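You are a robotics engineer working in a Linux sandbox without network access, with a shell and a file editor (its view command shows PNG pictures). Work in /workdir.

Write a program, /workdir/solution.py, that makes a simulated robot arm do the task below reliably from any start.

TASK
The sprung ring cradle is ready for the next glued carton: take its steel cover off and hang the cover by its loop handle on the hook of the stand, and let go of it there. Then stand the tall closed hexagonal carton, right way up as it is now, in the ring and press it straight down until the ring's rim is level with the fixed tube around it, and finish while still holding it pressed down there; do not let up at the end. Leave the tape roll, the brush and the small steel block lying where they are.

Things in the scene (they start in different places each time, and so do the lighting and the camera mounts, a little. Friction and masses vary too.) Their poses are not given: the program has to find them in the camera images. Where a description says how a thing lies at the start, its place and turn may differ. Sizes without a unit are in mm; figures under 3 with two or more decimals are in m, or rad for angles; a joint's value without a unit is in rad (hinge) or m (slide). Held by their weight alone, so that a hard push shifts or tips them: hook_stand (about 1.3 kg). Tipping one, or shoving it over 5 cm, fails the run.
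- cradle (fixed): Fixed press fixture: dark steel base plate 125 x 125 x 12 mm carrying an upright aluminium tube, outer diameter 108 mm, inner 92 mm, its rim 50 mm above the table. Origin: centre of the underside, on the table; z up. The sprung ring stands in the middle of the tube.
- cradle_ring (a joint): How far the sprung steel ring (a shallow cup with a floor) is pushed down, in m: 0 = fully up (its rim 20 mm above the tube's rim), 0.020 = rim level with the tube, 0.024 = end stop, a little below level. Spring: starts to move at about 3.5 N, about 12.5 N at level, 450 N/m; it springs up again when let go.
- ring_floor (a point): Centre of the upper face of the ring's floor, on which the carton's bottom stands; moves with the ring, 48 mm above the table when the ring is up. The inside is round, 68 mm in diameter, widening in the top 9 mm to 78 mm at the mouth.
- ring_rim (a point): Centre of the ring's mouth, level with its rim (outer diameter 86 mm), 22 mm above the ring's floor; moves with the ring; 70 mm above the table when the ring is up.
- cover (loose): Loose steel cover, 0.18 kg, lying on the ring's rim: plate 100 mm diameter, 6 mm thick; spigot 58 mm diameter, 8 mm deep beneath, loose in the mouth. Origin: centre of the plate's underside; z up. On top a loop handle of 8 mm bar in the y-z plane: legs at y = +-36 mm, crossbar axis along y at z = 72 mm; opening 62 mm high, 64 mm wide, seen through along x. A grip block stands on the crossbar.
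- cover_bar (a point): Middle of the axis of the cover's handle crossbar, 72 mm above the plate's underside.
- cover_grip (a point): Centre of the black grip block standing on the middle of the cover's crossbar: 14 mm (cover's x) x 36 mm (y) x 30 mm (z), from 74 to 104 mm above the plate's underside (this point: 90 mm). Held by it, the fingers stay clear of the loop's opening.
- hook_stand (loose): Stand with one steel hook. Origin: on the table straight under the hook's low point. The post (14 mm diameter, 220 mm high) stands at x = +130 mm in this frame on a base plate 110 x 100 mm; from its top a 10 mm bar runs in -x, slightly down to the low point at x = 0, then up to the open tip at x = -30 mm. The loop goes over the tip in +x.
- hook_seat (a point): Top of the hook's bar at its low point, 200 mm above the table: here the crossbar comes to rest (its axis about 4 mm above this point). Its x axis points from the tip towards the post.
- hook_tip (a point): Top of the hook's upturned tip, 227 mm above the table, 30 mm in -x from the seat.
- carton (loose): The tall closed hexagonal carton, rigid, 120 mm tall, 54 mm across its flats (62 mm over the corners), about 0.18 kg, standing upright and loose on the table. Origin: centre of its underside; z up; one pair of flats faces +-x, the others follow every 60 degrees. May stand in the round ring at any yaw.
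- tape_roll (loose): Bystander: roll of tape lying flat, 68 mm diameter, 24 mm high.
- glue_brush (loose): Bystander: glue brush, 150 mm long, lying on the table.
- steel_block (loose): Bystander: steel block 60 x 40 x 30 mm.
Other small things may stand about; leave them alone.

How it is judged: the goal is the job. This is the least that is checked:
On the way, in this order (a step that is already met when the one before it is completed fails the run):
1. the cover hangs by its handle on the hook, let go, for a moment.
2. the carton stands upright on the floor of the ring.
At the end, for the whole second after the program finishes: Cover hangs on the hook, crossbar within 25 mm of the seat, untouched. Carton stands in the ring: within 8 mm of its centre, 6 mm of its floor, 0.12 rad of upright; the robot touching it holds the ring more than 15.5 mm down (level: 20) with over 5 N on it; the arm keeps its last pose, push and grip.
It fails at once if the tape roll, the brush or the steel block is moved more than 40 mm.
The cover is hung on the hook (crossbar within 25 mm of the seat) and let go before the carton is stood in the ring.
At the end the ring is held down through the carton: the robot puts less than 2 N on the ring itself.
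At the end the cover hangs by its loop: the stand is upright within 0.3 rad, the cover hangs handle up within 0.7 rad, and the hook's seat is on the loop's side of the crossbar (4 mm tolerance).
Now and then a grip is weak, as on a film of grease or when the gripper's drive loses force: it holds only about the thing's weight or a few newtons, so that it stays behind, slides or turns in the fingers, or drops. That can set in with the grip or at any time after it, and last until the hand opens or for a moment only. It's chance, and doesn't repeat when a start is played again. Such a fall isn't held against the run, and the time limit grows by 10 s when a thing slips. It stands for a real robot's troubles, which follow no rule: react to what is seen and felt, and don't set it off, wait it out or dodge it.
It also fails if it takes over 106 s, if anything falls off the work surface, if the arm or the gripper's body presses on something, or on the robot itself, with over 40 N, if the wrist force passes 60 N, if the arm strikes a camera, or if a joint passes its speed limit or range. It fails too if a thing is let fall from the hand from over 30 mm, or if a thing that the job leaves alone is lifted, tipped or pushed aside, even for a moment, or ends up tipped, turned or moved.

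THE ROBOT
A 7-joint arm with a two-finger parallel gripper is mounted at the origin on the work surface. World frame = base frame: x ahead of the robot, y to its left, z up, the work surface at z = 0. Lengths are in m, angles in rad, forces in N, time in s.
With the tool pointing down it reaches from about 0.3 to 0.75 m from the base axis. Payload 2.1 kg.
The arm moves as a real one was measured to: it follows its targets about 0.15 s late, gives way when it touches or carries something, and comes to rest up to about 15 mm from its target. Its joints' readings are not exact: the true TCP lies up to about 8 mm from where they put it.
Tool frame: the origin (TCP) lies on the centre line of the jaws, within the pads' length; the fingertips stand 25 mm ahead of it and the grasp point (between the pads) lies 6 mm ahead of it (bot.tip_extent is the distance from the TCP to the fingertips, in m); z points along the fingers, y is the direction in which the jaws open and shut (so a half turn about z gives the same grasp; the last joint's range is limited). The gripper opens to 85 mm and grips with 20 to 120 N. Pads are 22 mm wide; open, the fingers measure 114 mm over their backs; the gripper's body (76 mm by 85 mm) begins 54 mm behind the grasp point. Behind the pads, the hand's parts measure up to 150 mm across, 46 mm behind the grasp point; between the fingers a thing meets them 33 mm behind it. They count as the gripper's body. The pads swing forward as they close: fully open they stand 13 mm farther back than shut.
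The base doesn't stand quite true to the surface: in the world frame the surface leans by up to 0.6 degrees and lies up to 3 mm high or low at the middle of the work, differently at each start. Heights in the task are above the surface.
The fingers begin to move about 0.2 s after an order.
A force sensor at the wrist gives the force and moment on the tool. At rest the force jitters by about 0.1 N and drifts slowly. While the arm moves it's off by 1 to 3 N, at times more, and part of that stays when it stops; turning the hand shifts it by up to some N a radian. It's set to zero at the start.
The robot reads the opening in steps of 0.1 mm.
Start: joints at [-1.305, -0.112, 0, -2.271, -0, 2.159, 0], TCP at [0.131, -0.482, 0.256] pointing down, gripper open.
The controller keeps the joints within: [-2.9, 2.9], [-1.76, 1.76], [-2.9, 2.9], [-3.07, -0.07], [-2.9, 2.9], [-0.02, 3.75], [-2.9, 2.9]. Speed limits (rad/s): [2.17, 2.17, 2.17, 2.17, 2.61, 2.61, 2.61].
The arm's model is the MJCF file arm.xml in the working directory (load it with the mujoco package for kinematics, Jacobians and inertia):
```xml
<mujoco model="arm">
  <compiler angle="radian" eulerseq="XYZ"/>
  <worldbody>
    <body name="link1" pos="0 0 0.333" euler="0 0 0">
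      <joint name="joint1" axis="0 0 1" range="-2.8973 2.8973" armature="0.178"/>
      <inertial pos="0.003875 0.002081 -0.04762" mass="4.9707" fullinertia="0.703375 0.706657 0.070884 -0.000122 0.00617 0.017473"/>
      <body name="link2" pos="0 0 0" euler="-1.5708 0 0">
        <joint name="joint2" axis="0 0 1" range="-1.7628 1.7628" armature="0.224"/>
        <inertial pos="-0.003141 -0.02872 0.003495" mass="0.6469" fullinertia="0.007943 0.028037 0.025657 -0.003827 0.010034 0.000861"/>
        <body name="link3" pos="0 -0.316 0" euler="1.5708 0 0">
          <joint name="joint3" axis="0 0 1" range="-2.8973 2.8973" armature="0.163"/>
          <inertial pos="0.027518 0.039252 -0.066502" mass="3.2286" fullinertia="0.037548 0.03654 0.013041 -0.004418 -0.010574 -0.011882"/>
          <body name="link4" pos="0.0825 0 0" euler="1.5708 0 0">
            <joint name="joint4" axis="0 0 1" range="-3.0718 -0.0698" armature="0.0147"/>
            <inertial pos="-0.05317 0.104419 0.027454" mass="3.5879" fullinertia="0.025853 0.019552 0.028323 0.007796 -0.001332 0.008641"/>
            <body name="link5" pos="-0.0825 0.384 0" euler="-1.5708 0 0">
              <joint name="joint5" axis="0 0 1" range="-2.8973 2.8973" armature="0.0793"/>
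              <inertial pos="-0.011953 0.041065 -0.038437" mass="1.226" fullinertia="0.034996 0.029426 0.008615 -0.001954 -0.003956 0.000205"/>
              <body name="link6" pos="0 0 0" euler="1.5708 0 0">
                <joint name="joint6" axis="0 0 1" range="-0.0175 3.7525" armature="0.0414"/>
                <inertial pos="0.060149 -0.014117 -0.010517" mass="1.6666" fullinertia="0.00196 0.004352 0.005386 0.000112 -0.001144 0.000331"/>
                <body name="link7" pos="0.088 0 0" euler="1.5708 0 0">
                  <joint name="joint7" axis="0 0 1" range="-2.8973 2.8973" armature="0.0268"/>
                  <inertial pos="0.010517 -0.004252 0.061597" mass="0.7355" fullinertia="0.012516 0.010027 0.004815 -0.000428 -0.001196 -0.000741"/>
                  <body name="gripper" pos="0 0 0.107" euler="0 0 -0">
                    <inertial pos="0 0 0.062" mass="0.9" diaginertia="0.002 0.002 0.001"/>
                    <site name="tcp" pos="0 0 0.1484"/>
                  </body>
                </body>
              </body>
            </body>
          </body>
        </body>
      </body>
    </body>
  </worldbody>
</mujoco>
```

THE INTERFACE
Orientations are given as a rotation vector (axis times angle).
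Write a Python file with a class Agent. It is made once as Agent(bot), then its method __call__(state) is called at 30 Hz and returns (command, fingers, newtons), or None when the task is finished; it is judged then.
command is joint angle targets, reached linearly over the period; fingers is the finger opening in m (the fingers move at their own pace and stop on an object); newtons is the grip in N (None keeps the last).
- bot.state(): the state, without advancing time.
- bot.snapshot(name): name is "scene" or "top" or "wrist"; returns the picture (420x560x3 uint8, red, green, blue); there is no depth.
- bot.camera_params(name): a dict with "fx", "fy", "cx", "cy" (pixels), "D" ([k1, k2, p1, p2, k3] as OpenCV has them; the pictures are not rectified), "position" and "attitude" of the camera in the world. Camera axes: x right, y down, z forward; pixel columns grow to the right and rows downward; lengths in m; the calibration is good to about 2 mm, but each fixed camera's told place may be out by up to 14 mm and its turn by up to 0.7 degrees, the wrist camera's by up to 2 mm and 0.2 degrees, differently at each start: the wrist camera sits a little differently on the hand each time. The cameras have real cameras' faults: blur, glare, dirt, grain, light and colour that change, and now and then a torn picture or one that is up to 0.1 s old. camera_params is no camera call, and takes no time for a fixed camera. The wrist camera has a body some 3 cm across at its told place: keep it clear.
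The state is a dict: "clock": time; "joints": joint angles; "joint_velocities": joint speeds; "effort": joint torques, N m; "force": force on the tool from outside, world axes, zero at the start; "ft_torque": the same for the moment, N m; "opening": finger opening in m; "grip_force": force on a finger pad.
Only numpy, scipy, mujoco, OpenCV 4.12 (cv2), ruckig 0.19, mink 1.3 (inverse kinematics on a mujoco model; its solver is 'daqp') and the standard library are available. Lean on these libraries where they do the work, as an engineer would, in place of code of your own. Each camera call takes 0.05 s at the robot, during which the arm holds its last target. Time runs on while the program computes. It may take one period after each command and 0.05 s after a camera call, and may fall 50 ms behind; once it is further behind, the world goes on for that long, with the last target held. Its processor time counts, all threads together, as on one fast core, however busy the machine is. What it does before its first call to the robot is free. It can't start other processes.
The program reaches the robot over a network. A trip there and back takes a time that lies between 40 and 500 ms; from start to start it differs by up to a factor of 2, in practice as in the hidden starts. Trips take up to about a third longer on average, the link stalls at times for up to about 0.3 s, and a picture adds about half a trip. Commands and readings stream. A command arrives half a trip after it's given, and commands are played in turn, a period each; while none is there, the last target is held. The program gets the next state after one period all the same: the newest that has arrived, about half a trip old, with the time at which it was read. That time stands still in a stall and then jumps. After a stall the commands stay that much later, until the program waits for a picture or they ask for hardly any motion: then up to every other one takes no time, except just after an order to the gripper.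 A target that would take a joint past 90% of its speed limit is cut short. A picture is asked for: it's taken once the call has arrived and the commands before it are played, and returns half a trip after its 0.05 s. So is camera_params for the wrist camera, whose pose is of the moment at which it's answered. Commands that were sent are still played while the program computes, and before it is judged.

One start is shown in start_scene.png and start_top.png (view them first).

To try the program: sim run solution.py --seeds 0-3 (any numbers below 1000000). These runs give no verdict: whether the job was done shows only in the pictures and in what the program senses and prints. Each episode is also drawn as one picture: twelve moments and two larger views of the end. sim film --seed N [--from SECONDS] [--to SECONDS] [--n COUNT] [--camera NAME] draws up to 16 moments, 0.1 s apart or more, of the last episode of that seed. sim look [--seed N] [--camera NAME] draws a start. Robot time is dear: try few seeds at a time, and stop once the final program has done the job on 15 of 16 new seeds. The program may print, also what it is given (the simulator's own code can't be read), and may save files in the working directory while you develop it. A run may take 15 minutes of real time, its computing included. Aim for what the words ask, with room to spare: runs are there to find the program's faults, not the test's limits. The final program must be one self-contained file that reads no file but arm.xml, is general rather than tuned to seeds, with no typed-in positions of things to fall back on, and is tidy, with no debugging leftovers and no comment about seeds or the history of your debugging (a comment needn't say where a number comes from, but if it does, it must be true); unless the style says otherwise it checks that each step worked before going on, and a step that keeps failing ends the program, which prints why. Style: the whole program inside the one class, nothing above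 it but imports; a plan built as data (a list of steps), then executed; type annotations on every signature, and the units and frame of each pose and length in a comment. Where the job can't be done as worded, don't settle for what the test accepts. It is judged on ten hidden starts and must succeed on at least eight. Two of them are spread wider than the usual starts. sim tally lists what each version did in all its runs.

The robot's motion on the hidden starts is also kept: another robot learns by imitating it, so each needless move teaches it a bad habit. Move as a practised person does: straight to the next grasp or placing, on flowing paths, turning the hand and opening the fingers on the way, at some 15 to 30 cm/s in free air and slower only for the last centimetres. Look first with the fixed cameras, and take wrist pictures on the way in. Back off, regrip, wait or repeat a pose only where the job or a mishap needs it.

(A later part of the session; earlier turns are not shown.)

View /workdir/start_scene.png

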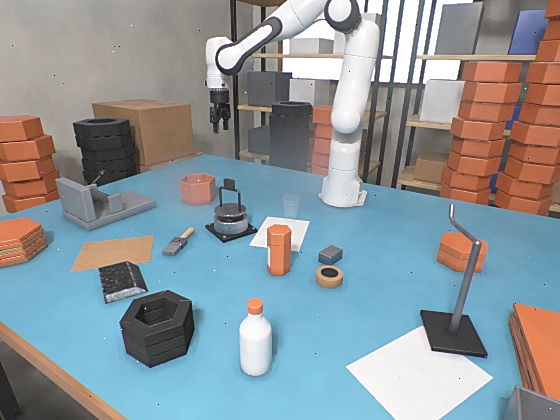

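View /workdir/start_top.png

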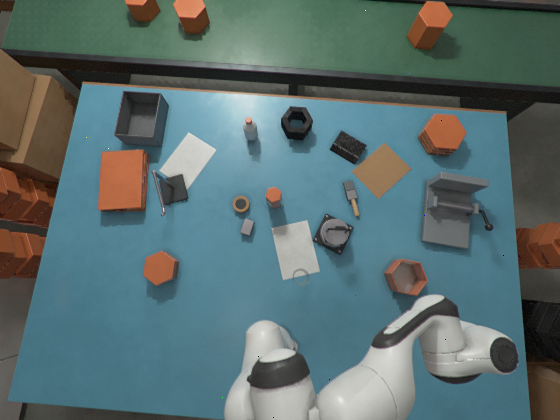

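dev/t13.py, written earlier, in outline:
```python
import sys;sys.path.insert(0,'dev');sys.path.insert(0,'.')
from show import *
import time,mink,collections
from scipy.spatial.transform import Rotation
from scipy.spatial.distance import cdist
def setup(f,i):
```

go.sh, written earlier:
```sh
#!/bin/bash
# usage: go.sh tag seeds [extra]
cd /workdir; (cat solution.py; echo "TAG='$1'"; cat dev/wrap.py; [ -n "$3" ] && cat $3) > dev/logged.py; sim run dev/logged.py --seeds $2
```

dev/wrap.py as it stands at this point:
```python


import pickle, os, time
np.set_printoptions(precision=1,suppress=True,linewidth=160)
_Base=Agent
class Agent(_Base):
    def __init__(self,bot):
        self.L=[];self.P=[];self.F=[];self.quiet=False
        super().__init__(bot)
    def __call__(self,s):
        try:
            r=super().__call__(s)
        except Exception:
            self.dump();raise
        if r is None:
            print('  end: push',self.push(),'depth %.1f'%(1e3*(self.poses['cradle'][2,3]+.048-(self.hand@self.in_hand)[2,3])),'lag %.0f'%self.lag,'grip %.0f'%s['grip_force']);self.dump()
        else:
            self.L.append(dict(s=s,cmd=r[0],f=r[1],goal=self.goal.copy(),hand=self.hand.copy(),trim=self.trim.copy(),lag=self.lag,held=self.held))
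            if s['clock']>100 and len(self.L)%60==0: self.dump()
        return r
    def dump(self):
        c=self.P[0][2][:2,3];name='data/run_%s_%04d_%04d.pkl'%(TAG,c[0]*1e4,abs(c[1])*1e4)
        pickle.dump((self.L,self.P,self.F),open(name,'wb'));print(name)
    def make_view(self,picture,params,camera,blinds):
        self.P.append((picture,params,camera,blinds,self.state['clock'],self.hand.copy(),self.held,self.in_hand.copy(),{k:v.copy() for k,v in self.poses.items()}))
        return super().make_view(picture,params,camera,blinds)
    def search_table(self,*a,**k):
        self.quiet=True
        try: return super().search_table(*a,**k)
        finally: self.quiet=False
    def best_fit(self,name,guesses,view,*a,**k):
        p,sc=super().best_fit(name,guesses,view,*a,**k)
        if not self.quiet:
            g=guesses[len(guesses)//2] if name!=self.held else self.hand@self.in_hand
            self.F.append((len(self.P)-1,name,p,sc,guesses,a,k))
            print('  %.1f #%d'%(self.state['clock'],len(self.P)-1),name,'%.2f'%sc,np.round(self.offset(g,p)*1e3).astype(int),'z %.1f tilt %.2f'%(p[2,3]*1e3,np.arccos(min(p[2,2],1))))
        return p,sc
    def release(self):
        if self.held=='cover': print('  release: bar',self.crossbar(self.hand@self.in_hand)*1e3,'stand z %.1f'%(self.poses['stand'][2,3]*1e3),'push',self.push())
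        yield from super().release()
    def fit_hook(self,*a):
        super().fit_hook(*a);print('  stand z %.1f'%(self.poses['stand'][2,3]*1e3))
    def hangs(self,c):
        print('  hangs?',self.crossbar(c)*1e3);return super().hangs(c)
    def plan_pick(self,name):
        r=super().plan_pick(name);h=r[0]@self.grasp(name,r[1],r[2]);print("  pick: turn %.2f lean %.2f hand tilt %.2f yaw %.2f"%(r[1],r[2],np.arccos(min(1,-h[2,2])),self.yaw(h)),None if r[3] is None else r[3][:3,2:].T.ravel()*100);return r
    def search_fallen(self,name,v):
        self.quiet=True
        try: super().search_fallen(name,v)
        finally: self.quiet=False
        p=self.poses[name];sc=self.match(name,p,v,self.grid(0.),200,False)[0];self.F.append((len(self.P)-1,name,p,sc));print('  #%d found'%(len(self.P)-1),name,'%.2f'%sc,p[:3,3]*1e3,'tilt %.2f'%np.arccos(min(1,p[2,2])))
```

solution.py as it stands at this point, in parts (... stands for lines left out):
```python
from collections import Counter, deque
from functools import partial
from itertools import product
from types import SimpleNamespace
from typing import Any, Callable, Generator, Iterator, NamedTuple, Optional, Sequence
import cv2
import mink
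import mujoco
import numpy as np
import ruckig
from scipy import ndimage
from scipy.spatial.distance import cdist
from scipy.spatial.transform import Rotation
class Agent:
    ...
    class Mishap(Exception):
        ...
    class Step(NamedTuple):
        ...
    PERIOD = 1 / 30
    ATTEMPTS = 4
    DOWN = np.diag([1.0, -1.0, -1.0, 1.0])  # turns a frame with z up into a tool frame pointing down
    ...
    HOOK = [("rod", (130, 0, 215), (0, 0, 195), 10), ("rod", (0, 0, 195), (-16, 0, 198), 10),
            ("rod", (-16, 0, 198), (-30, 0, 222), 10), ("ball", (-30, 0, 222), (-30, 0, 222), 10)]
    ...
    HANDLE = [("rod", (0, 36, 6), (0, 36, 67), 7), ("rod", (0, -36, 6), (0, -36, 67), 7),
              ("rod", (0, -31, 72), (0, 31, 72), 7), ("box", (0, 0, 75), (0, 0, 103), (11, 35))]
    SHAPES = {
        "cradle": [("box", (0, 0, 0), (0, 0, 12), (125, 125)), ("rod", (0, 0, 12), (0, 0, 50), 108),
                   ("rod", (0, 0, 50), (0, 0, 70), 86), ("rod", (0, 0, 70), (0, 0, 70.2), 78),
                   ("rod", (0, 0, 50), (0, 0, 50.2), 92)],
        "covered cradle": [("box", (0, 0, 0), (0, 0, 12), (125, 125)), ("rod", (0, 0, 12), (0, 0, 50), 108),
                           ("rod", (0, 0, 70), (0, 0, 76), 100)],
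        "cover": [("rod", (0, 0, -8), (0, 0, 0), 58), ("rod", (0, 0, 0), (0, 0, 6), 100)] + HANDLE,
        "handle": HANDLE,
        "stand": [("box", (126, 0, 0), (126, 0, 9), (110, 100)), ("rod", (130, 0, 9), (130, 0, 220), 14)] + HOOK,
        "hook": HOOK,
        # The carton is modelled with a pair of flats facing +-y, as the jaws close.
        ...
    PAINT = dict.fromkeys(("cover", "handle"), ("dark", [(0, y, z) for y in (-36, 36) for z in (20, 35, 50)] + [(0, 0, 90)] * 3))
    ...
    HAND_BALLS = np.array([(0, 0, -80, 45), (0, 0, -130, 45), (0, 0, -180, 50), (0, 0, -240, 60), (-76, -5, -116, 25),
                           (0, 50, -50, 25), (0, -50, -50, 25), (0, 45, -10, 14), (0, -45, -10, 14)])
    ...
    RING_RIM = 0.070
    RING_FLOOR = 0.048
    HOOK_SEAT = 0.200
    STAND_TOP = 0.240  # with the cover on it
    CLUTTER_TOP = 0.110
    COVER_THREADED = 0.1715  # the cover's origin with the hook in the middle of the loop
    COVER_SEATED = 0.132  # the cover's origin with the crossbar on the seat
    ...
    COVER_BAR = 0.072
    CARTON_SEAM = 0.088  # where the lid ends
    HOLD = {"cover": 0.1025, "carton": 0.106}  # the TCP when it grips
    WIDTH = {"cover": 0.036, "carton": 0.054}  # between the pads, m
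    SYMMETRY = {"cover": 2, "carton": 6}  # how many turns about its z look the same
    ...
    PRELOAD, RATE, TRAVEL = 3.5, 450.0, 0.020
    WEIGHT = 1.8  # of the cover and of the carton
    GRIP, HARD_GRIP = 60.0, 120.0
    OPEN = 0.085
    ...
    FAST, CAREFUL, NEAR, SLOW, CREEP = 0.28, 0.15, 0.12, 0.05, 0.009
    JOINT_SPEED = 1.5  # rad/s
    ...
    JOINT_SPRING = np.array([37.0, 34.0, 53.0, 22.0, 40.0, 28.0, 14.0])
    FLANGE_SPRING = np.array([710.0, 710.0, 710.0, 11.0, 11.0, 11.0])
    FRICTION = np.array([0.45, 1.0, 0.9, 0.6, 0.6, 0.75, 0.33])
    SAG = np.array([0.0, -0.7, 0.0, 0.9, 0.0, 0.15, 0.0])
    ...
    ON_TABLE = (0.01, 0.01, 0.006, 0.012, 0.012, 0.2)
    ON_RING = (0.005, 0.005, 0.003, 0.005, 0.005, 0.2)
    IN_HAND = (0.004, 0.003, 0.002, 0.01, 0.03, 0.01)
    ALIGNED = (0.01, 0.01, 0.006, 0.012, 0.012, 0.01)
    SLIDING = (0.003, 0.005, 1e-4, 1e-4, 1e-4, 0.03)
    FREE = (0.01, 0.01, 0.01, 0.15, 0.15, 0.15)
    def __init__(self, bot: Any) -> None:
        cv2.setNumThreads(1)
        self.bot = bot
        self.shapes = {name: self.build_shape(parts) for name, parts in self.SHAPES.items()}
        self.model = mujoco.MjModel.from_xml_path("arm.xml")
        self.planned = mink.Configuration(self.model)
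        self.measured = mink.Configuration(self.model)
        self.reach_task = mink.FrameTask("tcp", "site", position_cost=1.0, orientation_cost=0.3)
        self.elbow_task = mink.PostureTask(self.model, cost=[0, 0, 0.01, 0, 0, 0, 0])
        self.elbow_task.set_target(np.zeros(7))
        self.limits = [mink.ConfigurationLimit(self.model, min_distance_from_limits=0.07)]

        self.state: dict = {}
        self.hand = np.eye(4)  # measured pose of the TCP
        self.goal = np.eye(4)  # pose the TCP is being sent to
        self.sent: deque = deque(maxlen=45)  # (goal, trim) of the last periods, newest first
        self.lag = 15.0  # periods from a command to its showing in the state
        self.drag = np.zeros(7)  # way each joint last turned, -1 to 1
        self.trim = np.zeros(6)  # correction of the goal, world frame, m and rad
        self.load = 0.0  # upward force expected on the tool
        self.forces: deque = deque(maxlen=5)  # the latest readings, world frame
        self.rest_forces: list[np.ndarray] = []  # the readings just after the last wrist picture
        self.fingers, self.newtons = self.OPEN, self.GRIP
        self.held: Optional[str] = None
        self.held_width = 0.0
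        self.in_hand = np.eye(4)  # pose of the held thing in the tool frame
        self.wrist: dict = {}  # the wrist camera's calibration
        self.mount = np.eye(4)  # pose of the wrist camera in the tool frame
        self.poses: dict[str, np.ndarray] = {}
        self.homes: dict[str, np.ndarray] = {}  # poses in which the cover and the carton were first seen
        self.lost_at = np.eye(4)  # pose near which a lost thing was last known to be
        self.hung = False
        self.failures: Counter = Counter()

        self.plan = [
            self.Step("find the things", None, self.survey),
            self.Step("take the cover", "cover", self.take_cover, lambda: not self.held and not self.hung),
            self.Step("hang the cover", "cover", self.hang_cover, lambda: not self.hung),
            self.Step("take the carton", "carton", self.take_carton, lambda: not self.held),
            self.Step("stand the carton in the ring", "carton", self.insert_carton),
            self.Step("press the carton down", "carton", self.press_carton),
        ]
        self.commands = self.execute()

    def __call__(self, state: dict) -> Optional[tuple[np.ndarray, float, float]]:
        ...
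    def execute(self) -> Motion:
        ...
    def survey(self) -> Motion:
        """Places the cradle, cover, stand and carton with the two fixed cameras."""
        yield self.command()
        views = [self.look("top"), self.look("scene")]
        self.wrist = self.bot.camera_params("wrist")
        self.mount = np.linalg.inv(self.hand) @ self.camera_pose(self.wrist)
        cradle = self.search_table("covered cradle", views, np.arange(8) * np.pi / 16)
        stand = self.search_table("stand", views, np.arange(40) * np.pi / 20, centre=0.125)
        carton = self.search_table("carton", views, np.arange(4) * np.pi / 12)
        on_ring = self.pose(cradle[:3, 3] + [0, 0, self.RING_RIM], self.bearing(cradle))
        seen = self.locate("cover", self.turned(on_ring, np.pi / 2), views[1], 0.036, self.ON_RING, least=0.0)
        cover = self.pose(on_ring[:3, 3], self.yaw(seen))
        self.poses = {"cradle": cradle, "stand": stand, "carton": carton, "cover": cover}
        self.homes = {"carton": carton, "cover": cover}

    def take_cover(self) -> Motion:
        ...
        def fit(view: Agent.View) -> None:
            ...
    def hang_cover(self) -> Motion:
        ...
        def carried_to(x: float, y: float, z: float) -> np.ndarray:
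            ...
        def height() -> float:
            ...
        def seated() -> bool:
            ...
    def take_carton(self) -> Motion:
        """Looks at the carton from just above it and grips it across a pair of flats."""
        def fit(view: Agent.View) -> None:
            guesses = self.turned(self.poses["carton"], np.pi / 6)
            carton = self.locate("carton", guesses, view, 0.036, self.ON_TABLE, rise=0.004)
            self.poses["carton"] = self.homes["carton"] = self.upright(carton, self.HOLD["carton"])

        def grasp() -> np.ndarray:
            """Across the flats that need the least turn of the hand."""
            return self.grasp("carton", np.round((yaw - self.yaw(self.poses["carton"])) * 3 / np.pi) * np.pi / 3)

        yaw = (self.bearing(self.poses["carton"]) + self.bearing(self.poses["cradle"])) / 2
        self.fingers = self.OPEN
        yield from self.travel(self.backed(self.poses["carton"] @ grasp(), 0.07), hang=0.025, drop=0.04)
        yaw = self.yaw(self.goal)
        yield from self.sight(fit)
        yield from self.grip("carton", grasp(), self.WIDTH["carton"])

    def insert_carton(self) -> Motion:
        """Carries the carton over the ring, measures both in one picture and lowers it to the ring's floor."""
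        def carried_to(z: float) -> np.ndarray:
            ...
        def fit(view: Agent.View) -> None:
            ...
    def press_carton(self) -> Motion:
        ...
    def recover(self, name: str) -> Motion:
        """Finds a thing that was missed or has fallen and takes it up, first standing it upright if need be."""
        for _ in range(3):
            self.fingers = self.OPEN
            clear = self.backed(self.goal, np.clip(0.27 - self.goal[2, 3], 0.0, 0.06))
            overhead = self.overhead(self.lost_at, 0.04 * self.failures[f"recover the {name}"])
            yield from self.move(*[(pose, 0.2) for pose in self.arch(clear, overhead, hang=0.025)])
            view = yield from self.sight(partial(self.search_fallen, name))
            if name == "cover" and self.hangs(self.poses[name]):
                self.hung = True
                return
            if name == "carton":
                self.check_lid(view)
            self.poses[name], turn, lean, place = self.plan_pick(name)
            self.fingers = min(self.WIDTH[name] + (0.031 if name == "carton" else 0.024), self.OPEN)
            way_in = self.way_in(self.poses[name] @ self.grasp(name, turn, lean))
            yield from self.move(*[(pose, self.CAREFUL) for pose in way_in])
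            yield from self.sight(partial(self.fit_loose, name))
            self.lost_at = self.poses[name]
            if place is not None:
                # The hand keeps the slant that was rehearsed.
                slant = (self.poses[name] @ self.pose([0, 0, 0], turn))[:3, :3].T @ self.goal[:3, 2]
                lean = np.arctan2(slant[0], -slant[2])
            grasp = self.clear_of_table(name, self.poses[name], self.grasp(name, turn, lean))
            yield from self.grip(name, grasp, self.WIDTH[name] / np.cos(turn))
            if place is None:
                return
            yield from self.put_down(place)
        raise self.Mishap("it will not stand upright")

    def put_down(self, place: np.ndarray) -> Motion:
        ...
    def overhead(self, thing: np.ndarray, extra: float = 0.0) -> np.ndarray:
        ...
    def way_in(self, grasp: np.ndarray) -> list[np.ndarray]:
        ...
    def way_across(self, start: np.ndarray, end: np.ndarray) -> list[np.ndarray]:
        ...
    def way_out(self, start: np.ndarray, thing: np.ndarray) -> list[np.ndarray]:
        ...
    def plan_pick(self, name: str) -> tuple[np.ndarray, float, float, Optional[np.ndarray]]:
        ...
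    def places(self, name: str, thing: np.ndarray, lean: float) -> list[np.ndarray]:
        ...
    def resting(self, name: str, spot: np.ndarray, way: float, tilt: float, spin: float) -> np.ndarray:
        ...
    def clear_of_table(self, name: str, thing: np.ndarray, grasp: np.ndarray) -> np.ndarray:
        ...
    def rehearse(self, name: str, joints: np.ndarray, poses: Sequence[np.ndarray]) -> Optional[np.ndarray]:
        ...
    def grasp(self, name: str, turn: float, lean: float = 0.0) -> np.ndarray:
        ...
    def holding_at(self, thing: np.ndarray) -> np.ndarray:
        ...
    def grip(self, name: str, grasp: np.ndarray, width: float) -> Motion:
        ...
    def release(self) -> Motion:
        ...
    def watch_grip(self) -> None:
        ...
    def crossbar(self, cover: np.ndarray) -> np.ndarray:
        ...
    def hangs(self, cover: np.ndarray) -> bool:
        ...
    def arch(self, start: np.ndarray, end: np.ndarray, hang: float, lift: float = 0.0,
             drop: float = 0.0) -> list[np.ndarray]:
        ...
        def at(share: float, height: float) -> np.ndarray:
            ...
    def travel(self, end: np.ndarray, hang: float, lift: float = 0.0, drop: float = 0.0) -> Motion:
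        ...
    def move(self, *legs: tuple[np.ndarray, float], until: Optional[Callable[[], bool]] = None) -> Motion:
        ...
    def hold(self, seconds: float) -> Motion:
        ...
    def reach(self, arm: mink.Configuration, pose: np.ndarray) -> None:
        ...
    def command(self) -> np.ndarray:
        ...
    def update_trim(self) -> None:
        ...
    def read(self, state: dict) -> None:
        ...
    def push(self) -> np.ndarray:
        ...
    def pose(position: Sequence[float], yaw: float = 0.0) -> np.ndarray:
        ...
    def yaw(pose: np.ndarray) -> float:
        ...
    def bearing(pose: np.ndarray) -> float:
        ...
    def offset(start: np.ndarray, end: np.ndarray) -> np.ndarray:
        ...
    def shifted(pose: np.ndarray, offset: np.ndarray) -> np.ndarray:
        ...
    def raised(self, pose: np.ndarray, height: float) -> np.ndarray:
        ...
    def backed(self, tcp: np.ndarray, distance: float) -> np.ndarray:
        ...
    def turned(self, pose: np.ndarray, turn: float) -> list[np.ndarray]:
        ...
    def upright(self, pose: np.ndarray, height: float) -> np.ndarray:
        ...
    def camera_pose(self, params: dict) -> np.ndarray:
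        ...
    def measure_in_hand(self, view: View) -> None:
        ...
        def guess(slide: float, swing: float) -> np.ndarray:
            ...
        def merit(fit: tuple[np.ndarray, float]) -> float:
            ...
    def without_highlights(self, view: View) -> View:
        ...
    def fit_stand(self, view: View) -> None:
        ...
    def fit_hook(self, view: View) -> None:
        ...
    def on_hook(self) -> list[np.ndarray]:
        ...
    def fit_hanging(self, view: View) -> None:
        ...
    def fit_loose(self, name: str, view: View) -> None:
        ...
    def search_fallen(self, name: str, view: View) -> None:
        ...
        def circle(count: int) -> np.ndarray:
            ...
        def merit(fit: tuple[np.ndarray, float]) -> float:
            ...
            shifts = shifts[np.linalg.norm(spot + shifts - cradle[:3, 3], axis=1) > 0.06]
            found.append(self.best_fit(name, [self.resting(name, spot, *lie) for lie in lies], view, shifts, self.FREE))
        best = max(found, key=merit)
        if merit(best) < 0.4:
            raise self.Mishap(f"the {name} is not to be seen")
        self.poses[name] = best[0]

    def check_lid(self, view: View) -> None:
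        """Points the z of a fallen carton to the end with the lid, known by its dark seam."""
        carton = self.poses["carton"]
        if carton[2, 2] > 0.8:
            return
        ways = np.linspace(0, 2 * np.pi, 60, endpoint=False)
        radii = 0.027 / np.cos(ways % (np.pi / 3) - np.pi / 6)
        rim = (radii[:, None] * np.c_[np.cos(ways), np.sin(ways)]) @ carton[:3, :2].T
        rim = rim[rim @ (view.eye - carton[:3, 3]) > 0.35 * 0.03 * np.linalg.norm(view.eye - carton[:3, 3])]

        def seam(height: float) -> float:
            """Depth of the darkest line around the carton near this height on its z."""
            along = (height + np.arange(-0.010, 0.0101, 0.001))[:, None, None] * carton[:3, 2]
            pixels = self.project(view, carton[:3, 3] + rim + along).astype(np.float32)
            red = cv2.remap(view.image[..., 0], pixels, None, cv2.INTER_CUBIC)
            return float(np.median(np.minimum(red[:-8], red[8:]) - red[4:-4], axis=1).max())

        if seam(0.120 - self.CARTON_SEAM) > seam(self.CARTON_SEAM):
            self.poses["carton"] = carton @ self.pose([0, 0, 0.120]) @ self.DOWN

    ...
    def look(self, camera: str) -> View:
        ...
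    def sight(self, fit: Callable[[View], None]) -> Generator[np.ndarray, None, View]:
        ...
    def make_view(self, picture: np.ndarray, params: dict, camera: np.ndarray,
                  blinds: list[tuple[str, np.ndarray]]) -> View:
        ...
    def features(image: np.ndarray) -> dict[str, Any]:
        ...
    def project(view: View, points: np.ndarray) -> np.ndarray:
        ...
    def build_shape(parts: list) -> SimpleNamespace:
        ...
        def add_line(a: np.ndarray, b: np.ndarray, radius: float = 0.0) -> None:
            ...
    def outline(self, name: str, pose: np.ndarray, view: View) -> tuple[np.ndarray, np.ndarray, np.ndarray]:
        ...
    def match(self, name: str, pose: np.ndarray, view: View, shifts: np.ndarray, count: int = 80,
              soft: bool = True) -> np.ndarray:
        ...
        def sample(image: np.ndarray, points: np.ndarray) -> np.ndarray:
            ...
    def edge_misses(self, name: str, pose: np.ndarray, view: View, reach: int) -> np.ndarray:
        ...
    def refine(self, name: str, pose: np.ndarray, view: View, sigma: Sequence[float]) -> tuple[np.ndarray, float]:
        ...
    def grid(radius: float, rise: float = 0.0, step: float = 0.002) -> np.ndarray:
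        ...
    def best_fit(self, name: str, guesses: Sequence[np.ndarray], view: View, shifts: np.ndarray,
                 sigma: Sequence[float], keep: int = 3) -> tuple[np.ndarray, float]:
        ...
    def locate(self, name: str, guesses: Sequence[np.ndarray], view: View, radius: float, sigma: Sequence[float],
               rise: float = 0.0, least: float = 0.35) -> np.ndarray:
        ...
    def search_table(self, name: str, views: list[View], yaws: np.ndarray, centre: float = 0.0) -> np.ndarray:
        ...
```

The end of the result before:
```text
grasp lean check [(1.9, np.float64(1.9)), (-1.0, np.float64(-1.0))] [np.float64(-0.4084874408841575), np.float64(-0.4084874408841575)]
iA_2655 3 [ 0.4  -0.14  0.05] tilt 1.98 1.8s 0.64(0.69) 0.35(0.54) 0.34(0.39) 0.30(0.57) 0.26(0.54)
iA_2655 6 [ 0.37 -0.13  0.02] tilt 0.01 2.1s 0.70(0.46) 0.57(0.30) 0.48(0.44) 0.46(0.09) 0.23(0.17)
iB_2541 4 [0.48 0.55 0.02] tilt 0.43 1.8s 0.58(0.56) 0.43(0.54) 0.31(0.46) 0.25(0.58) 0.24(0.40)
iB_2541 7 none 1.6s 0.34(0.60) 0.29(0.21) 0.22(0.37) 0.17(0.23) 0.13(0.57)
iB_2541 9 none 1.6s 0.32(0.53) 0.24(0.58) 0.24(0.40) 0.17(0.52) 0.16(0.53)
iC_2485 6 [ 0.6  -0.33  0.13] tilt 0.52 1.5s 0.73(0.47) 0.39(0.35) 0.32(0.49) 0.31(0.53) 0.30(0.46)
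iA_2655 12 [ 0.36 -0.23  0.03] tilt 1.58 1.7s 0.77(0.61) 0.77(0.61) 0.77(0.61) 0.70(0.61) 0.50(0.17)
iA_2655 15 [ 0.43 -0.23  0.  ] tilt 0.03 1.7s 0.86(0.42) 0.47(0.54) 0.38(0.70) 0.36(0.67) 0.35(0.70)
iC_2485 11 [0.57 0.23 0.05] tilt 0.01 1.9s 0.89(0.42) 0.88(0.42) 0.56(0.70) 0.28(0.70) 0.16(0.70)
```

```bash
cd /workdir; cat > dev/t16.py <<'E'
import sys;sys.path.insert(0,'dev')
from t13 import *
f,i,name='iB_2541',4,'cover'
L,P,F=pickle.load(open(glob.glob('data/run_'+f+'*')[0],'rb'));A.poses=dict(P[i][8]);v=A.make_view(*P[i][:4]);ims=[]
spot=np.array([.48,.55,.002])
for lies in ([(w,1.98,0) for w in np.arange(24)*np.pi/12],[(w,.4,s) for w in np.arange(6)*np.pi/3 for s in np.arange(6)*np.pi/6]):
    p,s=A.best_fit(name,[A.resting(name,spot,*l) for l in lies],v,A.grid(.09,step=.006),A.FREE);print(p[:3,3],s,A.match('handle',p,v,A.grid(0.),soft=False));ims.append(overlay(P[i],[(name,p,s)],6,(290,170,400,280)))
ims.append(overlay(P[i],[],6,(290,170,400,280)))
cv2.imwrite('pics/z.png',np.hstack(ims)[...,::-1])
E
python dev/t16.py
```

View /workdir/pics/z.png

```text
[0.5  0.66 0.05] 0.24800626933574677 [0.4]
[0.48 0.55 0.02] 0.45496124029159546 [0.71]
```

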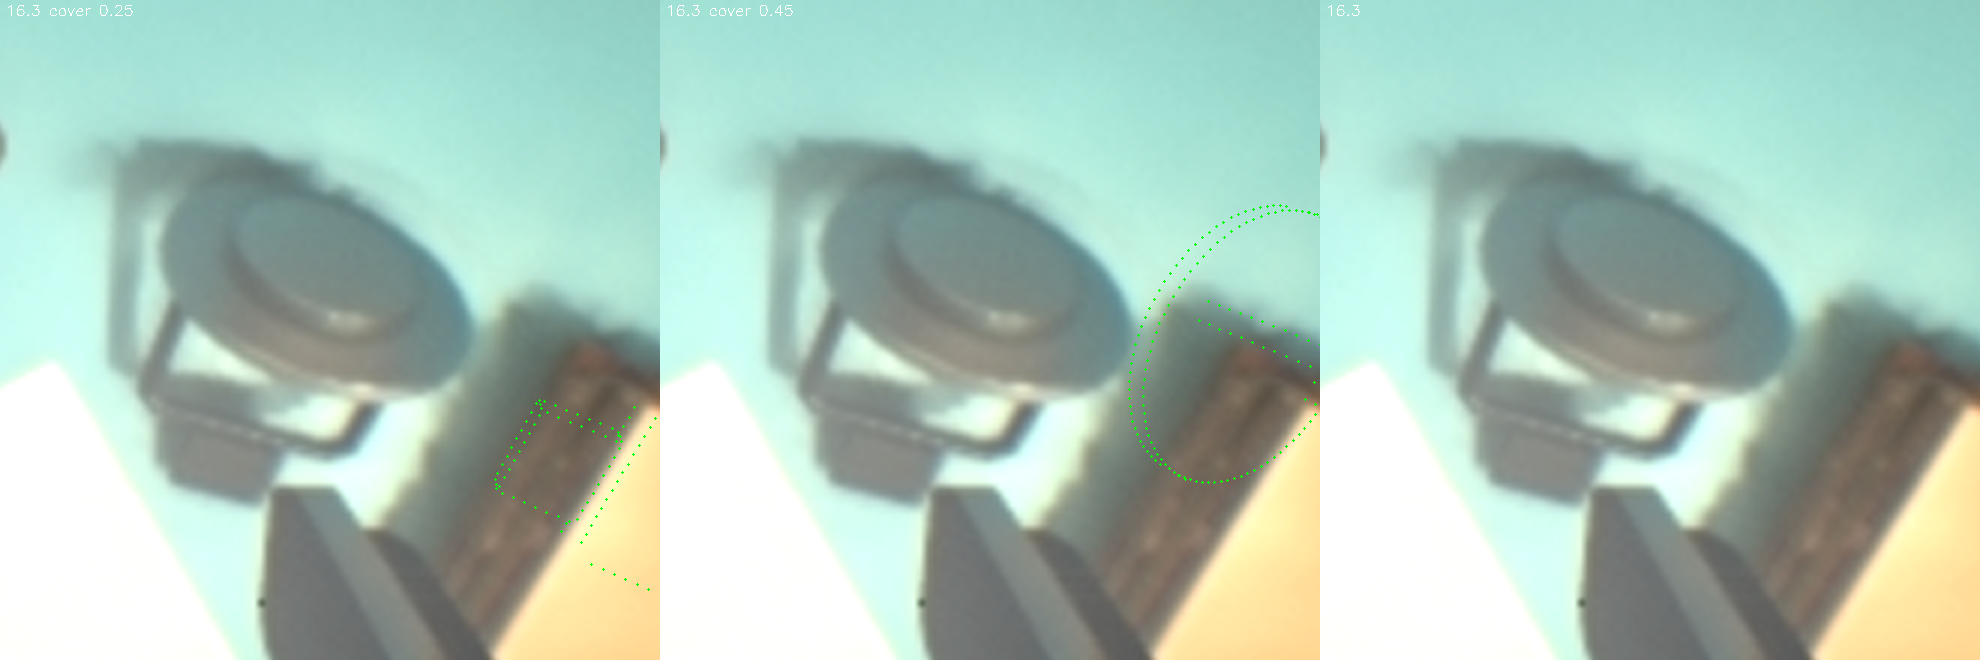

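```bash
cd /workdir; cat > dev/t16.py <<'E'
import sys;sys.path.insert(0,'dev')
from t13 import *
f,i,name='iB_2541',4,'cover'
L,P,F=pickle.load(open(glob.glob('data/run_'+f+'*')[0],'rb'));A.poses=dict(P[i][8]);v=A.make_view(*P[i][:4]);ims=[]
d=np.linalg.inv(v.lens)@[338,225,1];spot=v.eye+d*(.04-v.eye[2])/d[2];spot[2]=.002;print(spot,P[i][5][:3,3])
for lies in ([(w,1.98,0) for w in np.arange(24)*np.pi/12],[(w,t,s) for w in np.arange(36)*np.pi/18 for t in (1.8,1.98,2.2) for s in (-.4,0,.4)]):
    print(sorted([round(float(A.match(name,A.resting(name,spot,*l),v,A.grid(.06,step=.006)).max()),2) for l in lies])[::-1][:6])
    p,s=A.best_fit(name,[A.resting(name,spot,*l) for l in lies],v,A.grid(.06,step=.006),A.FREE);print(p,s,A.match('handle',p,v,A.grid(0.),soft=False));ims.append(overlay(P[i],[(name,p,s)],6,(290,170,400,280)))
ims.append(cv2.resize(np.dstack([v.colours['dark'][170:280,290:400]*255]*3).astype(np.uint8),None,fx=6,fy=6))
cv2.imwrite('pics/z.png',np.hstack(ims)[...,::-1])
E
python dev/t16.py
```

View /workdir/pics/z.png

```text
[0.52 0.45 0.  ] [0.53 0.32 0.3 ]
[0.24, 0.15, 0.12, 0.09, 0.09, 0.08]
[[-0.46 -0.23  0.86  0.5 ]
 [-0.03  0.97  0.24  0.44]
 [-0.88  0.09 -0.46  0.05]
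 [ 0.    0.    0.    1.  ]] 0.263031929731369 [0.01]
[0.3, 0.26, 0.25, 0.23, 0.22, 0.21]
[[-0.4  -0.36  0.84  0.5 ]
 [-0.2   0.93  0.3   0.44]
 [-0.89 -0.05 -0.44  0.05]
 [ 0.    0.    0.    1.  ]] 0.3566330075263977 [0.12]
```

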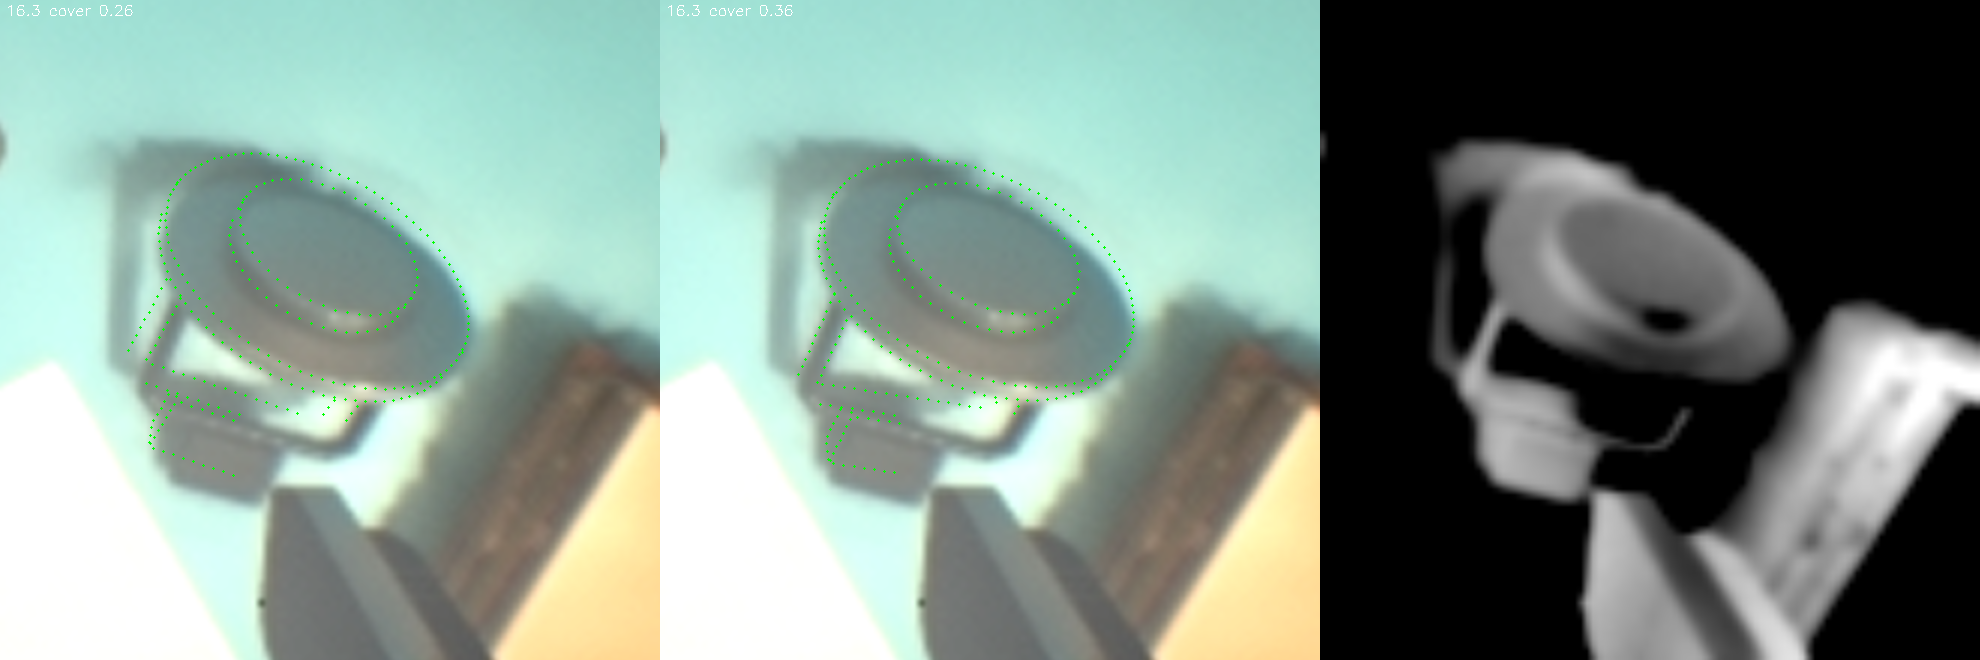

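```bash
cd /workdir; python - <<'E'
exec(open('dev/ed.py').read())
between('''        for _ in range(3):
            self.fingers = self.OPEN''','''            view = yield from self.sight(partial(self.search_fallen''','''        self.fingers = self.OPEN
        clear = self.backed(self.goal, np.clip(0.27 - self.goal[2, 3], 0.0, 0.06))
        yield from self.move((clear, 0.2), (self.raised(clear, max(0.28 - clear[2, 3], 0.0)), 0.2))
        self.spot_fallen(name)
        for _ in range(3):
            self.fingers = self.OPEN
            overhead = self.overhead(self.lost_at, 0.03 * self.failures[f"recover the {name}"])
            yield from self.move(*[(pose, 0.2) for pose in self.arch(self.goal, overhead, hang=0.025)])
''')
between('    def search_fallen','    def check_lid','''    def sweep(self, name: str, view: View, spot: np.ndarray) -> tuple[np.ndarray, float]:
        """Best pose and match for a thing standing, leaning or lying on the table within 9 cm of (x, y) `spot`."""
        def circle(count: int) -> np.ndarray:
            return np.arange(count) * 2 * np.pi / count

        if name == "cover":
            lies = [(way / 2, 0.0, 0.0) for way in circle(12)] + [(way, 1.98, 0.0) for way in circle(30)]
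            lies += [(way, 0.4, spin / 2) for way in circle(6) for spin in circle(6)]
        else:
            lies = [(way / 6, 0.0, 0.0) for way in circle(4)] + [(way / 2, np.pi / 2, np.pi / 6) for way in circle(18)]
            lies += [(way, tilt, np.pi / 6) for tilt in (0.5, 1.25) for way in circle(20)]
        cradle = self.poses["cradle"][:3, 3]
        spot, shifts = np.r_[spot, cradle[2]], self.grid(0.09, step=0.005)
        shifts = shifts[np.linalg.norm(spot + shifts - cradle, axis=1) > 0.06]
        return self.best_fit(name, [self.resting(name, spot, *lie) for lie in lies], view, shifts, self.FREE, keep=4)

    def spot_fallen(self, name: str) -> None:
        """Looks with the scene camera, among the edges that are new since the start, for where a thing has gone."""
        view = self.look("scene")
        view.edges, view.soft_edges = view.edges - self.start_view.edges, view.soft_edges - self.start_view.soft_edges
        spots = self.lost_at[:2, 3] + np.array(list(product((-0.17, 0.0, 0.17), repeat=2)))
        pose, score = max((self.sweep(name, view, spot) for spot in spots), key=lambda fit: fit[1])
        if score > 0.3:
            self.lost_at = pose @ self.pose([0, 0, 0.04])

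    def search_fallen(self, name: str, view: View) -> None:
        """Finds a thing from above, on the table near where it was lost or caught on a fixture."""
        def merit(fit: tuple[np.ndarray, float]) -> float:
            """The match, less for a thing that is mostly hidden; any round thing matches the cover's plate."""
            pose, score = fit
            if name == "cover":
                score = min(score, self.match("handle", pose, view, self.grid(0.0), soft=False)[0] + 0.1)
            return score * min(len(self.outline(name, pose, view)[0]) / (0.3 * len(self.shapes[name].points)), 1.0)

        cradle = self.poses["cradle"]
        if name == "cover":
            caught = [self.turned(self.raised(cradle, self.RING_RIM), np.pi / 2), self.on_hook()]
        else:
            upright = self.turned(self.raised(cradle, self.RING_FLOOR), np.pi / 6)
            caught = [upright, [self.shifted(pose, np.array([0, 0, 0.006, 0.25 * np.cos(way), 0.25 * np.sin(way), 0]))
                                for pose in upright[::4] for way in np.arange(8) * np.pi / 4]]
        found = [self.best_fit(name, guesses, view, self.grid(0.024), self.FREE) for guesses in caught]
        best = max([*found, self.sweep(name, view, self.lost_at[:2, 3])], key=merit)
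        if merit(best) < 0.4:
            raise self.Mishap(f"the {name} is not to be seen")
        self.poses[name] = best[0]

''')
rep('''        self.wrist = self.bot.camera_params("wrist")
''','''        self.start_view = views[1]
        self.wrist = self.bot.camera_params("wrist")
''')
rep('''        self.wrist: dict = {}''','''        self.start_view = SimpleNamespace()  # the scene camera's view before anything was moved
        self.wrist: dict = {}''')
save()
E
cat >> dev/wrap.py <<'E'
    def sweep(self,name,v,spot):
        q=self.quiet;self.quiet=True
        try: r=super().sweep(name,v,spot)
        finally: self.quiet=q
        self.S=getattr(self,'S',[])+[r];return r
    def spot_fallen(self,name):
        self.S=[];super().spot_fallen(name);S=sorted(self.S,key=lambda r:-r[1]);self.F.append((len(self.P)-1,name,*S[0]))
        print('  #%d scene:'%(len(self.P)-1),*['%.2f %s t%.1f |'%(s,(p[:2,3]*1e3).round(),np.arccos(min(1,p[2,2]))) for p,s in S[:4]])
E
mk(){ (echo "FAULTS=$2"; cat dev/inj.py) > dev/f_$1.py; }
mk D "{'offset':[.004,-.004,0],'drop cover':lambda a:far(a,'cover',.09)}"
(dev/go.sh iB 2 dev/f_B.py;  dev/go.sh iD 7 dev/f_D.py; dev/go.sh iA 8 dev/f_A.py) | grep -v -E '#[0-9]+ (covered|handle|stand|hook)'
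```

```text
seed 2: ran (97.75 s, 10.6 s of it while the program computed)
  peaks (forces smoothed over 0.04 s; joint_speed as a share of its limit): {'wrist_N': 11.26, 'joint_speed': 0.64}
  printed:
      0.0 #1 cover 0.65 [ 3 10 -2  0  0 72] z 68.3 tilt 0.00
      10.9 #3 cover 0.72 [-2  1  0  0 -2 -1] z 176.2 tilt 0.02
      10.9 #3 cover 0.75 [-2  1 -5 18 28 -1] z 170.8 tilt 0.04
      INJECT drop cover 12.2
    13.2 s: could not hang the cover: the cover slipped out of the fingers
      #4 scene: 0.74 [475. 434.] t1.9 | 0.19 [587. 444.] t0.4 | 0.16 [674.  69.] t2.0 | 0.13 [399. 380.] t2.1 |
      #5 found cover 0.41 [487.8 434.4  53.7] tilt 1.95
      hangs? [ -80.5  155.7 -179.6]
      pick: turn 0.00 lean 1.92 hand tilt 0.03 yaw 0.42 [ 60.3 -34.8  71.8  51.5  46.2   3.7]
      21.3 #6 cover 0.51 [ -4   3  -3 -15   1  -5] z 51.1 tilt 1.96
      27.9 #7 cover 0.13 [-2 -2 -1 14 16 -6] z 72.8 tilt 0.80
      27.9 #7 cover 0.41 [ 2 -1 -3  2  0 -7] z 71.4 tilt 0.78
      release: bar [ -57.1  142.9 -112. ] stand z 2.7 push [-0.1 -0.3  2.6]
      #8 found cover 0.75 [523.4 457.7   9.1] tilt 0.03
      hangs? [ -99.9  135.6 -125.6]
      pick: turn 0.00 lean 0.00 hand tilt 0.03 yaw -0.78 None
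      40.4 #9 cover 0.65 [-2  2  4  9  4 -4] z 13.2 tilt 0.03
      44.3 #10 cover 0.68 [-3  2  1  5 12  2] z 177.1 tilt 0.01
      44.3 #10 cover 0.71 [-4  2 -2 21 21  2] z 174.3 tilt 0.03
      47.5 #11 cover 0.65 [ 0  0  2 -7 -5  1] z 176.7 tilt 0.00
      47.5 #11 cover 0.65 [ 0  0  2 -7 -5  1] z 176.7 tilt 0.00
      stand z 3.6
      release: bar [ 3.7  0.3 -0. ] stand z 4.7 push [-0.2  0.4  1.6]
      51.4 #12 cover 0.53 [   4    9   -9  302 -284  -54] z 127.8 tilt 0.41
      hangs? [ -5.4 -19.3 -15. ]
    51.4 s: could not hang the cover: it hangs askew or off the seat
      #13 scene: 0.45 [263. 287.] t0.4 | 0.21 [432. 288.] t0.4 | 0.20 [677.  71.] t2.0 | 0.10 [623. 276.] t2.0 |
    56.8 s: could not recover the cover: the cover is not to be seen
      #16 scene: 0.46 [271. 282.] t0.3 | 0.30 [356. 278.] t0.6 | 0.23 [169. 233.] t2.0 | 0.16 [203. 220.] t2.0 |
    60.8 s: could not recover the cover: the cover is not to be seen
      #19 scene: 0.42 [268. 281.] t0.3 | 0.31 [385. 260.] t0.5 | 0.21 [166. 233.] t2.0 | 0.15 [192. 218.] t2.0 |
    64.4 s: could not recover the cover: the cover is not to be seen
      #22 scene: 0.39 [321. 271.] t0.5 | 0.27 [360. 281.] t0.5 | 0.17 [190. 251.] t0.3 | 0.13 [193. 218.] t2.0 |
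      #23 found cover 0.54 [521.4 294.3 131.5] tilt 0.49
      hangs? [ -4.6 -16.8 -13.7]
      pick: turn 0.00 lean 0.00 hand tilt 0.49 yaw -0.63 None
      71.3 #24 cover 0.44 [ -2   2   0   8  13 -21] z 131.8 tilt 0.49
      75.1 #25 cover 0.65 [-3  1  0 -4 -3  1] z 177.4 tilt 0.01
      75.1 #25 cover 0.65 [-3  1  0 -4 -3  1] z 177.4 tilt 0.01
      stand z 4.7
      release: bar [ 4.  -0.1 -0. ] stand z 6.0 push [-0.1 -0.2  1.5]
      79.1 #26 cover 0.45 [  5  -3   0   2 -18  -3] z 137.9 tilt 0.02
      hangs? [ 5.1 -0.1 -0.1]
      82.7 #27 carton 0.84 [-14 -11  -3  -6  -4  36] z -1.3 tilt 0.01
      88.0 #28 carton 0.78 [ 0  0  0 -4  0 -4] z 103.1 tilt 0.01
      88.0 #28 carton 0.78 [ 0  0  0 -4  0 -4] z 103.1 tilt 0.01
      88.0 #28 cradle 0.77 [  0  -1   0 -11 -11  -1] z -0.2 tilt 0.02
      INJECT offset
    91.6 s: could not press the carton down: it is caught on the ring's mouth
      93.1 #29 carton 0.74 [ 0  0  0 -1 -1 -4] z 92.7 tilt 0.00
      93.1 #29 carton 0.74 [ 1  0 -3  1  3 -2] z 89.7 tilt 0.01
      93.1 #29 cradle 0.78 [ -4   4   2 -11  -9   1] z 0.1 tilt 0.01
    Done: the cover hangs on the hook and the carton holds the ring down.
      end: push [-1.4 -0.1 13.2] depth 19.0 lag 15 grip 67
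    data/run_iB_2541_0123.pkl
seed 2 drawn, picture: /workdir/pics/film_30_2.png
1 run
seed 7: ran (48.7 s, 4.72 s of it while the program computed)
  peaks (forces smoothed over 0.04 s; joint_speed as a share of its limit): {'wrist_N': 23.99, 'joint_speed': 0.78}
  printed:
      0.0 #1 cover 0.71 [ -2   8   0   0   0 977] z 70.0 tilt 0.00
      INJECT drop cover 8.2
    9.2 s: could not hang the cover: the cover slipped out of the fingers
      #3 scene: 0.61 [ 477. -254.] t2.0 | 0.60 [ 472. -259.] t2.0 | 0.55 [ 496. -244.] t2.0 | 0.25 [ 505. -260.] t1.9 |
      #4 found cover 0.59 [ 488.9 -269.9   48.3] tilt 1.95
      hangs? [ 574.3  597.6 -184.6]
      pick: turn 0.00 lean -1.40 hand tilt 0.56 yaw 0.55 [-21.1 -12.2  97.   45.5 -29.1   1.7]
      17.4 #5 cover 0.59 [ -3   5   1  73 -41  42] z 49.6 tilt 2.03
      24.6 #6 cover 0.79 [ -3  -2  -1 -20  36   1] z 51.7 tilt 0.23
      24.6 #6 cover 0.80 [ -2  -1   1 -25  47   1] z 53.7 tilt 0.22
      release: bar [ 565.9  595.5 -116.3] stand z 2.1 push [0.2 0.5 2.6]
      #7 found cover 0.78 [ 451.2 -293.     5.9] tilt 0.01
      hangs? [ 552.8  592.5 -128.3]
      pick: turn 0.00 lean 0.00 hand tilt 0.01 yaw 0.60 None
      36.5 #8 cover 0.78 [ 4  4  3 -3  3 20] z 8.6 tilt 0.01
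      42.6 #9 cover 0.81 [ 0  1  1 11  5  1] z 19.6 tilt 0.22
      42.6 #9 cover 0.81 [ 0  1  1 11  5  1] z 19.6 tilt 0.22
      43.4 #10 cover 0.74 [0 0 1 0 1 3] z 44.4 tilt 0.17
      43.4 #10 cover 0.74 [0 0 1 0 1 3] z 44.4 tilt 0.17
    43.4 s: could not hang the cover: the stand is not seen where it should be
      44.5 #11 cover 0.71 [ 1 -1  0 -9 -9 -1] z 39.3 tilt 0.07
      44.5 #11 cover 0.74 [  1  -1  -3 -21 -33  -4] z 36.5 tilt 0.09
      45.3 #12 cover 0.74 [-1  1  0  7  7  4] z 45.6 tilt 0.16
      45.3 #12 cover 0.74 [-1  1  0  7  7  4] z 45.6 tilt 0.16
    45.3 s: could not hang the cover: the stand is not seen where it should be
      46.3 #13 cover 0.71 [  1  -1   0 -11 -13   0] z 46.3 tilt 0.10
      46.3 #13 cover 0.71 [ 1 -1  2 -4 -1  3] z 48.2 tilt 0.09
      47.2 #14 cover 0.71 [-1  1  0  9  7  4] z 69.2 tilt 0.18
      47.2 #14 cover 0.71 [  1   0  -5 -25 -31  -7] z 64.5 tilt 0.21
    47.2 s: could not hang the cover: the stand is not seen where it should be
    Giving up: 'hang the cover' failed 4 times.
      end: push [0. 0. 0.] depth -19.1 lag 34 grip 61
    data/run_iD_2267_0157.pkl
seed 7 drawn, picture: /workdir/pics/film_31_7.png
1 run
seed 8: ran (110.22 s, 7.75 s of it while the program computed)
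  peaks (forces smoothed over 0.04 s; joint_speed as a share of its limit): {'wrist_N': 26.35, 'joint_speed': 0.49}
  printed:
      0.0 #1 cover 0.71 [ 9  7 -1 -1  0 32] z 69.0 tilt 0.00
      INJECT drop cover 9.1
    10.2 s: could not hang the cover: the cover slipped out of the fingers
      #3 scene: 0.39 [ 326. -213.] t2.1 | 0.37 [ 272. -249.] t1.9 | 0.33 [ 467. -103.] t0.3 | 0.22 [ 483. -116.] t0.4 |
      #4 found cover 0.57 [ 331.1 -243.8   50.1] tilt 1.95
      hangs? [-112.6  -14.6 -185.7]
      pick: turn 0.00 lean 1.40 hand tilt 0.56 yaw -2.06 [-12.2 -21.1  97.   31.2 -27.9   2. ]
      18.9 #5 cover 0.70 [-1  7 -3 39 41 25] z 47.4 tilt 1.97
      28.0 #6 cover 0.44 [-7 -8 -3 14  0  0] z 53.5 tilt 0.27
      28.0 #6 cover 0.58 [ -8 -10   1 -69  47   2] z 56.6 tilt 0.17
      release: bar [-113.5   -6.  -122.7] stand z 4.8 push [-0.2  0.1  2.9]
      #7 found cover 0.81 [ 304.6 -283.2    8. ] tilt 0.03
      hangs? [-119.3    6.1 -128.9]
      pick: turn 0.00 lean 0.00 hand tilt 0.03 yaw -2.01 None
      41.6 #8 cover 0.77 [  4   4   2  10 -11   9] z 10.2 tilt 0.01
      47.6 #9 cover 0.78 [ -3   0  -1 -18 -19   1] z 172.2 tilt 0.03
      47.6 #9 cover 0.79 [ -3   0  -3 -12  -9   1] z 170.4 tilt 0.02
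      50.5 #10 cover 0.75 [ 0  0  1 -3 -2  0] z 176.9 tilt 0.00
      50.5 #10 cover 0.75 [ 0  0  1 -3 -2  0] z 176.9 tilt 0.00
      stand z 4.2
      release: bar [ 3.8  0.6 -0. ] stand z 5.2 push [-0.2  0.4  2. ]
      54.2 #11 cover 0.59 [  2  -3  -1 -18 -12 -18] z 136.5 tilt 0.02
      hangs? [ 2.2 -0.6 -0.8]
      58.1 #12 carton 0.83 [-4  7 -2  3 -9 22] z 2.4 tilt 0.01
      INJECT drop carton 61.2
    62.1 s: could not stand the carton in the ring: the carton slipped out of the fingers
      #13 scene: 0.72 [449. 214.] t1.6 | 0.51 [383. 271.] t1.4 | 0.10 [367. 137.] t1.6 | 0.06 [450. 111.] t1.6 |
      #14 found carton 0.79 [319.6 254.   28.4] tilt 1.47
      pick: turn 0.52 lean -1.40 hand tilt 0.28 yaw -0.45 [  0.    0.  100.   38.2  22.4   0.5]
      70.1 #15 carton 0.78 [-5 10 -9 44 71  1] z 32.5 tilt 1.59
    72.7 s: could not recover the carton: the carton slipped out of the fingers
      #16 scene: 0.72 [445. 214.] t1.6 | 0.33 [400. 244.] t1.7 | 0.16 [516. 329.] t1.3 | 0.14 [415. 373.] t1.3 |
      #17 found carton 0.79 [323.4 260.1  29. ] tilt 1.46
      pick: turn 0.52 lean -1.40 hand tilt 0.28 yaw -0.49 [  0.    0.  100.   38.5  22.7   0.5]
      81.4 #18 carton 0.78 [-5 11 -9 51 66  6] z 33.4 tilt 1.60
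      88.2 #19 carton 0.84 [-3  0  2  9 13  1] z 43.1 tilt 0.00
      88.2 #19 carton 0.86 [-9  2  1 17 49  2] z 41.4 tilt 0.03
      #20 found carton 0.90 [389.9 226.9   3.2] tilt 0.01
      pick: turn 0.00 lean 0.00 hand tilt 0.01 yaw 1.04 None
      100.7 #21 carton 0.74 [  1   5  -1  -9 -12   5] z 2.6 tilt 0.01
    data/run_iA_2783_0112.pkl
    data/run_iA_2783_0112.pkl
      105.5 #22 carton 0.61 [  0  -2   1 -10  10   2] z 106.4 tilt 0.02
      105.5 #22 carton 0.63 [ 1 -1 -3 -5  4  1] z 102.7 tilt 0.01
      105.5 #22 cradle 0.87 [  1   1  -1  -8 -11   4] z 2.2 tilt 0.01
    data/run_iA_2783_0112.pkl
    data/run_iA_2783_0112.pkl
    Done: the cover hangs on the hook and the carton holds the ring down.
      end: push [-1.7  1.1 13.2] depth 23.6 lag 12 grip 67
    data/run_iA_2783_0112.pkl
seed 8 drawn, picture: /workdir/pics/film_32_8.png
1 run
```

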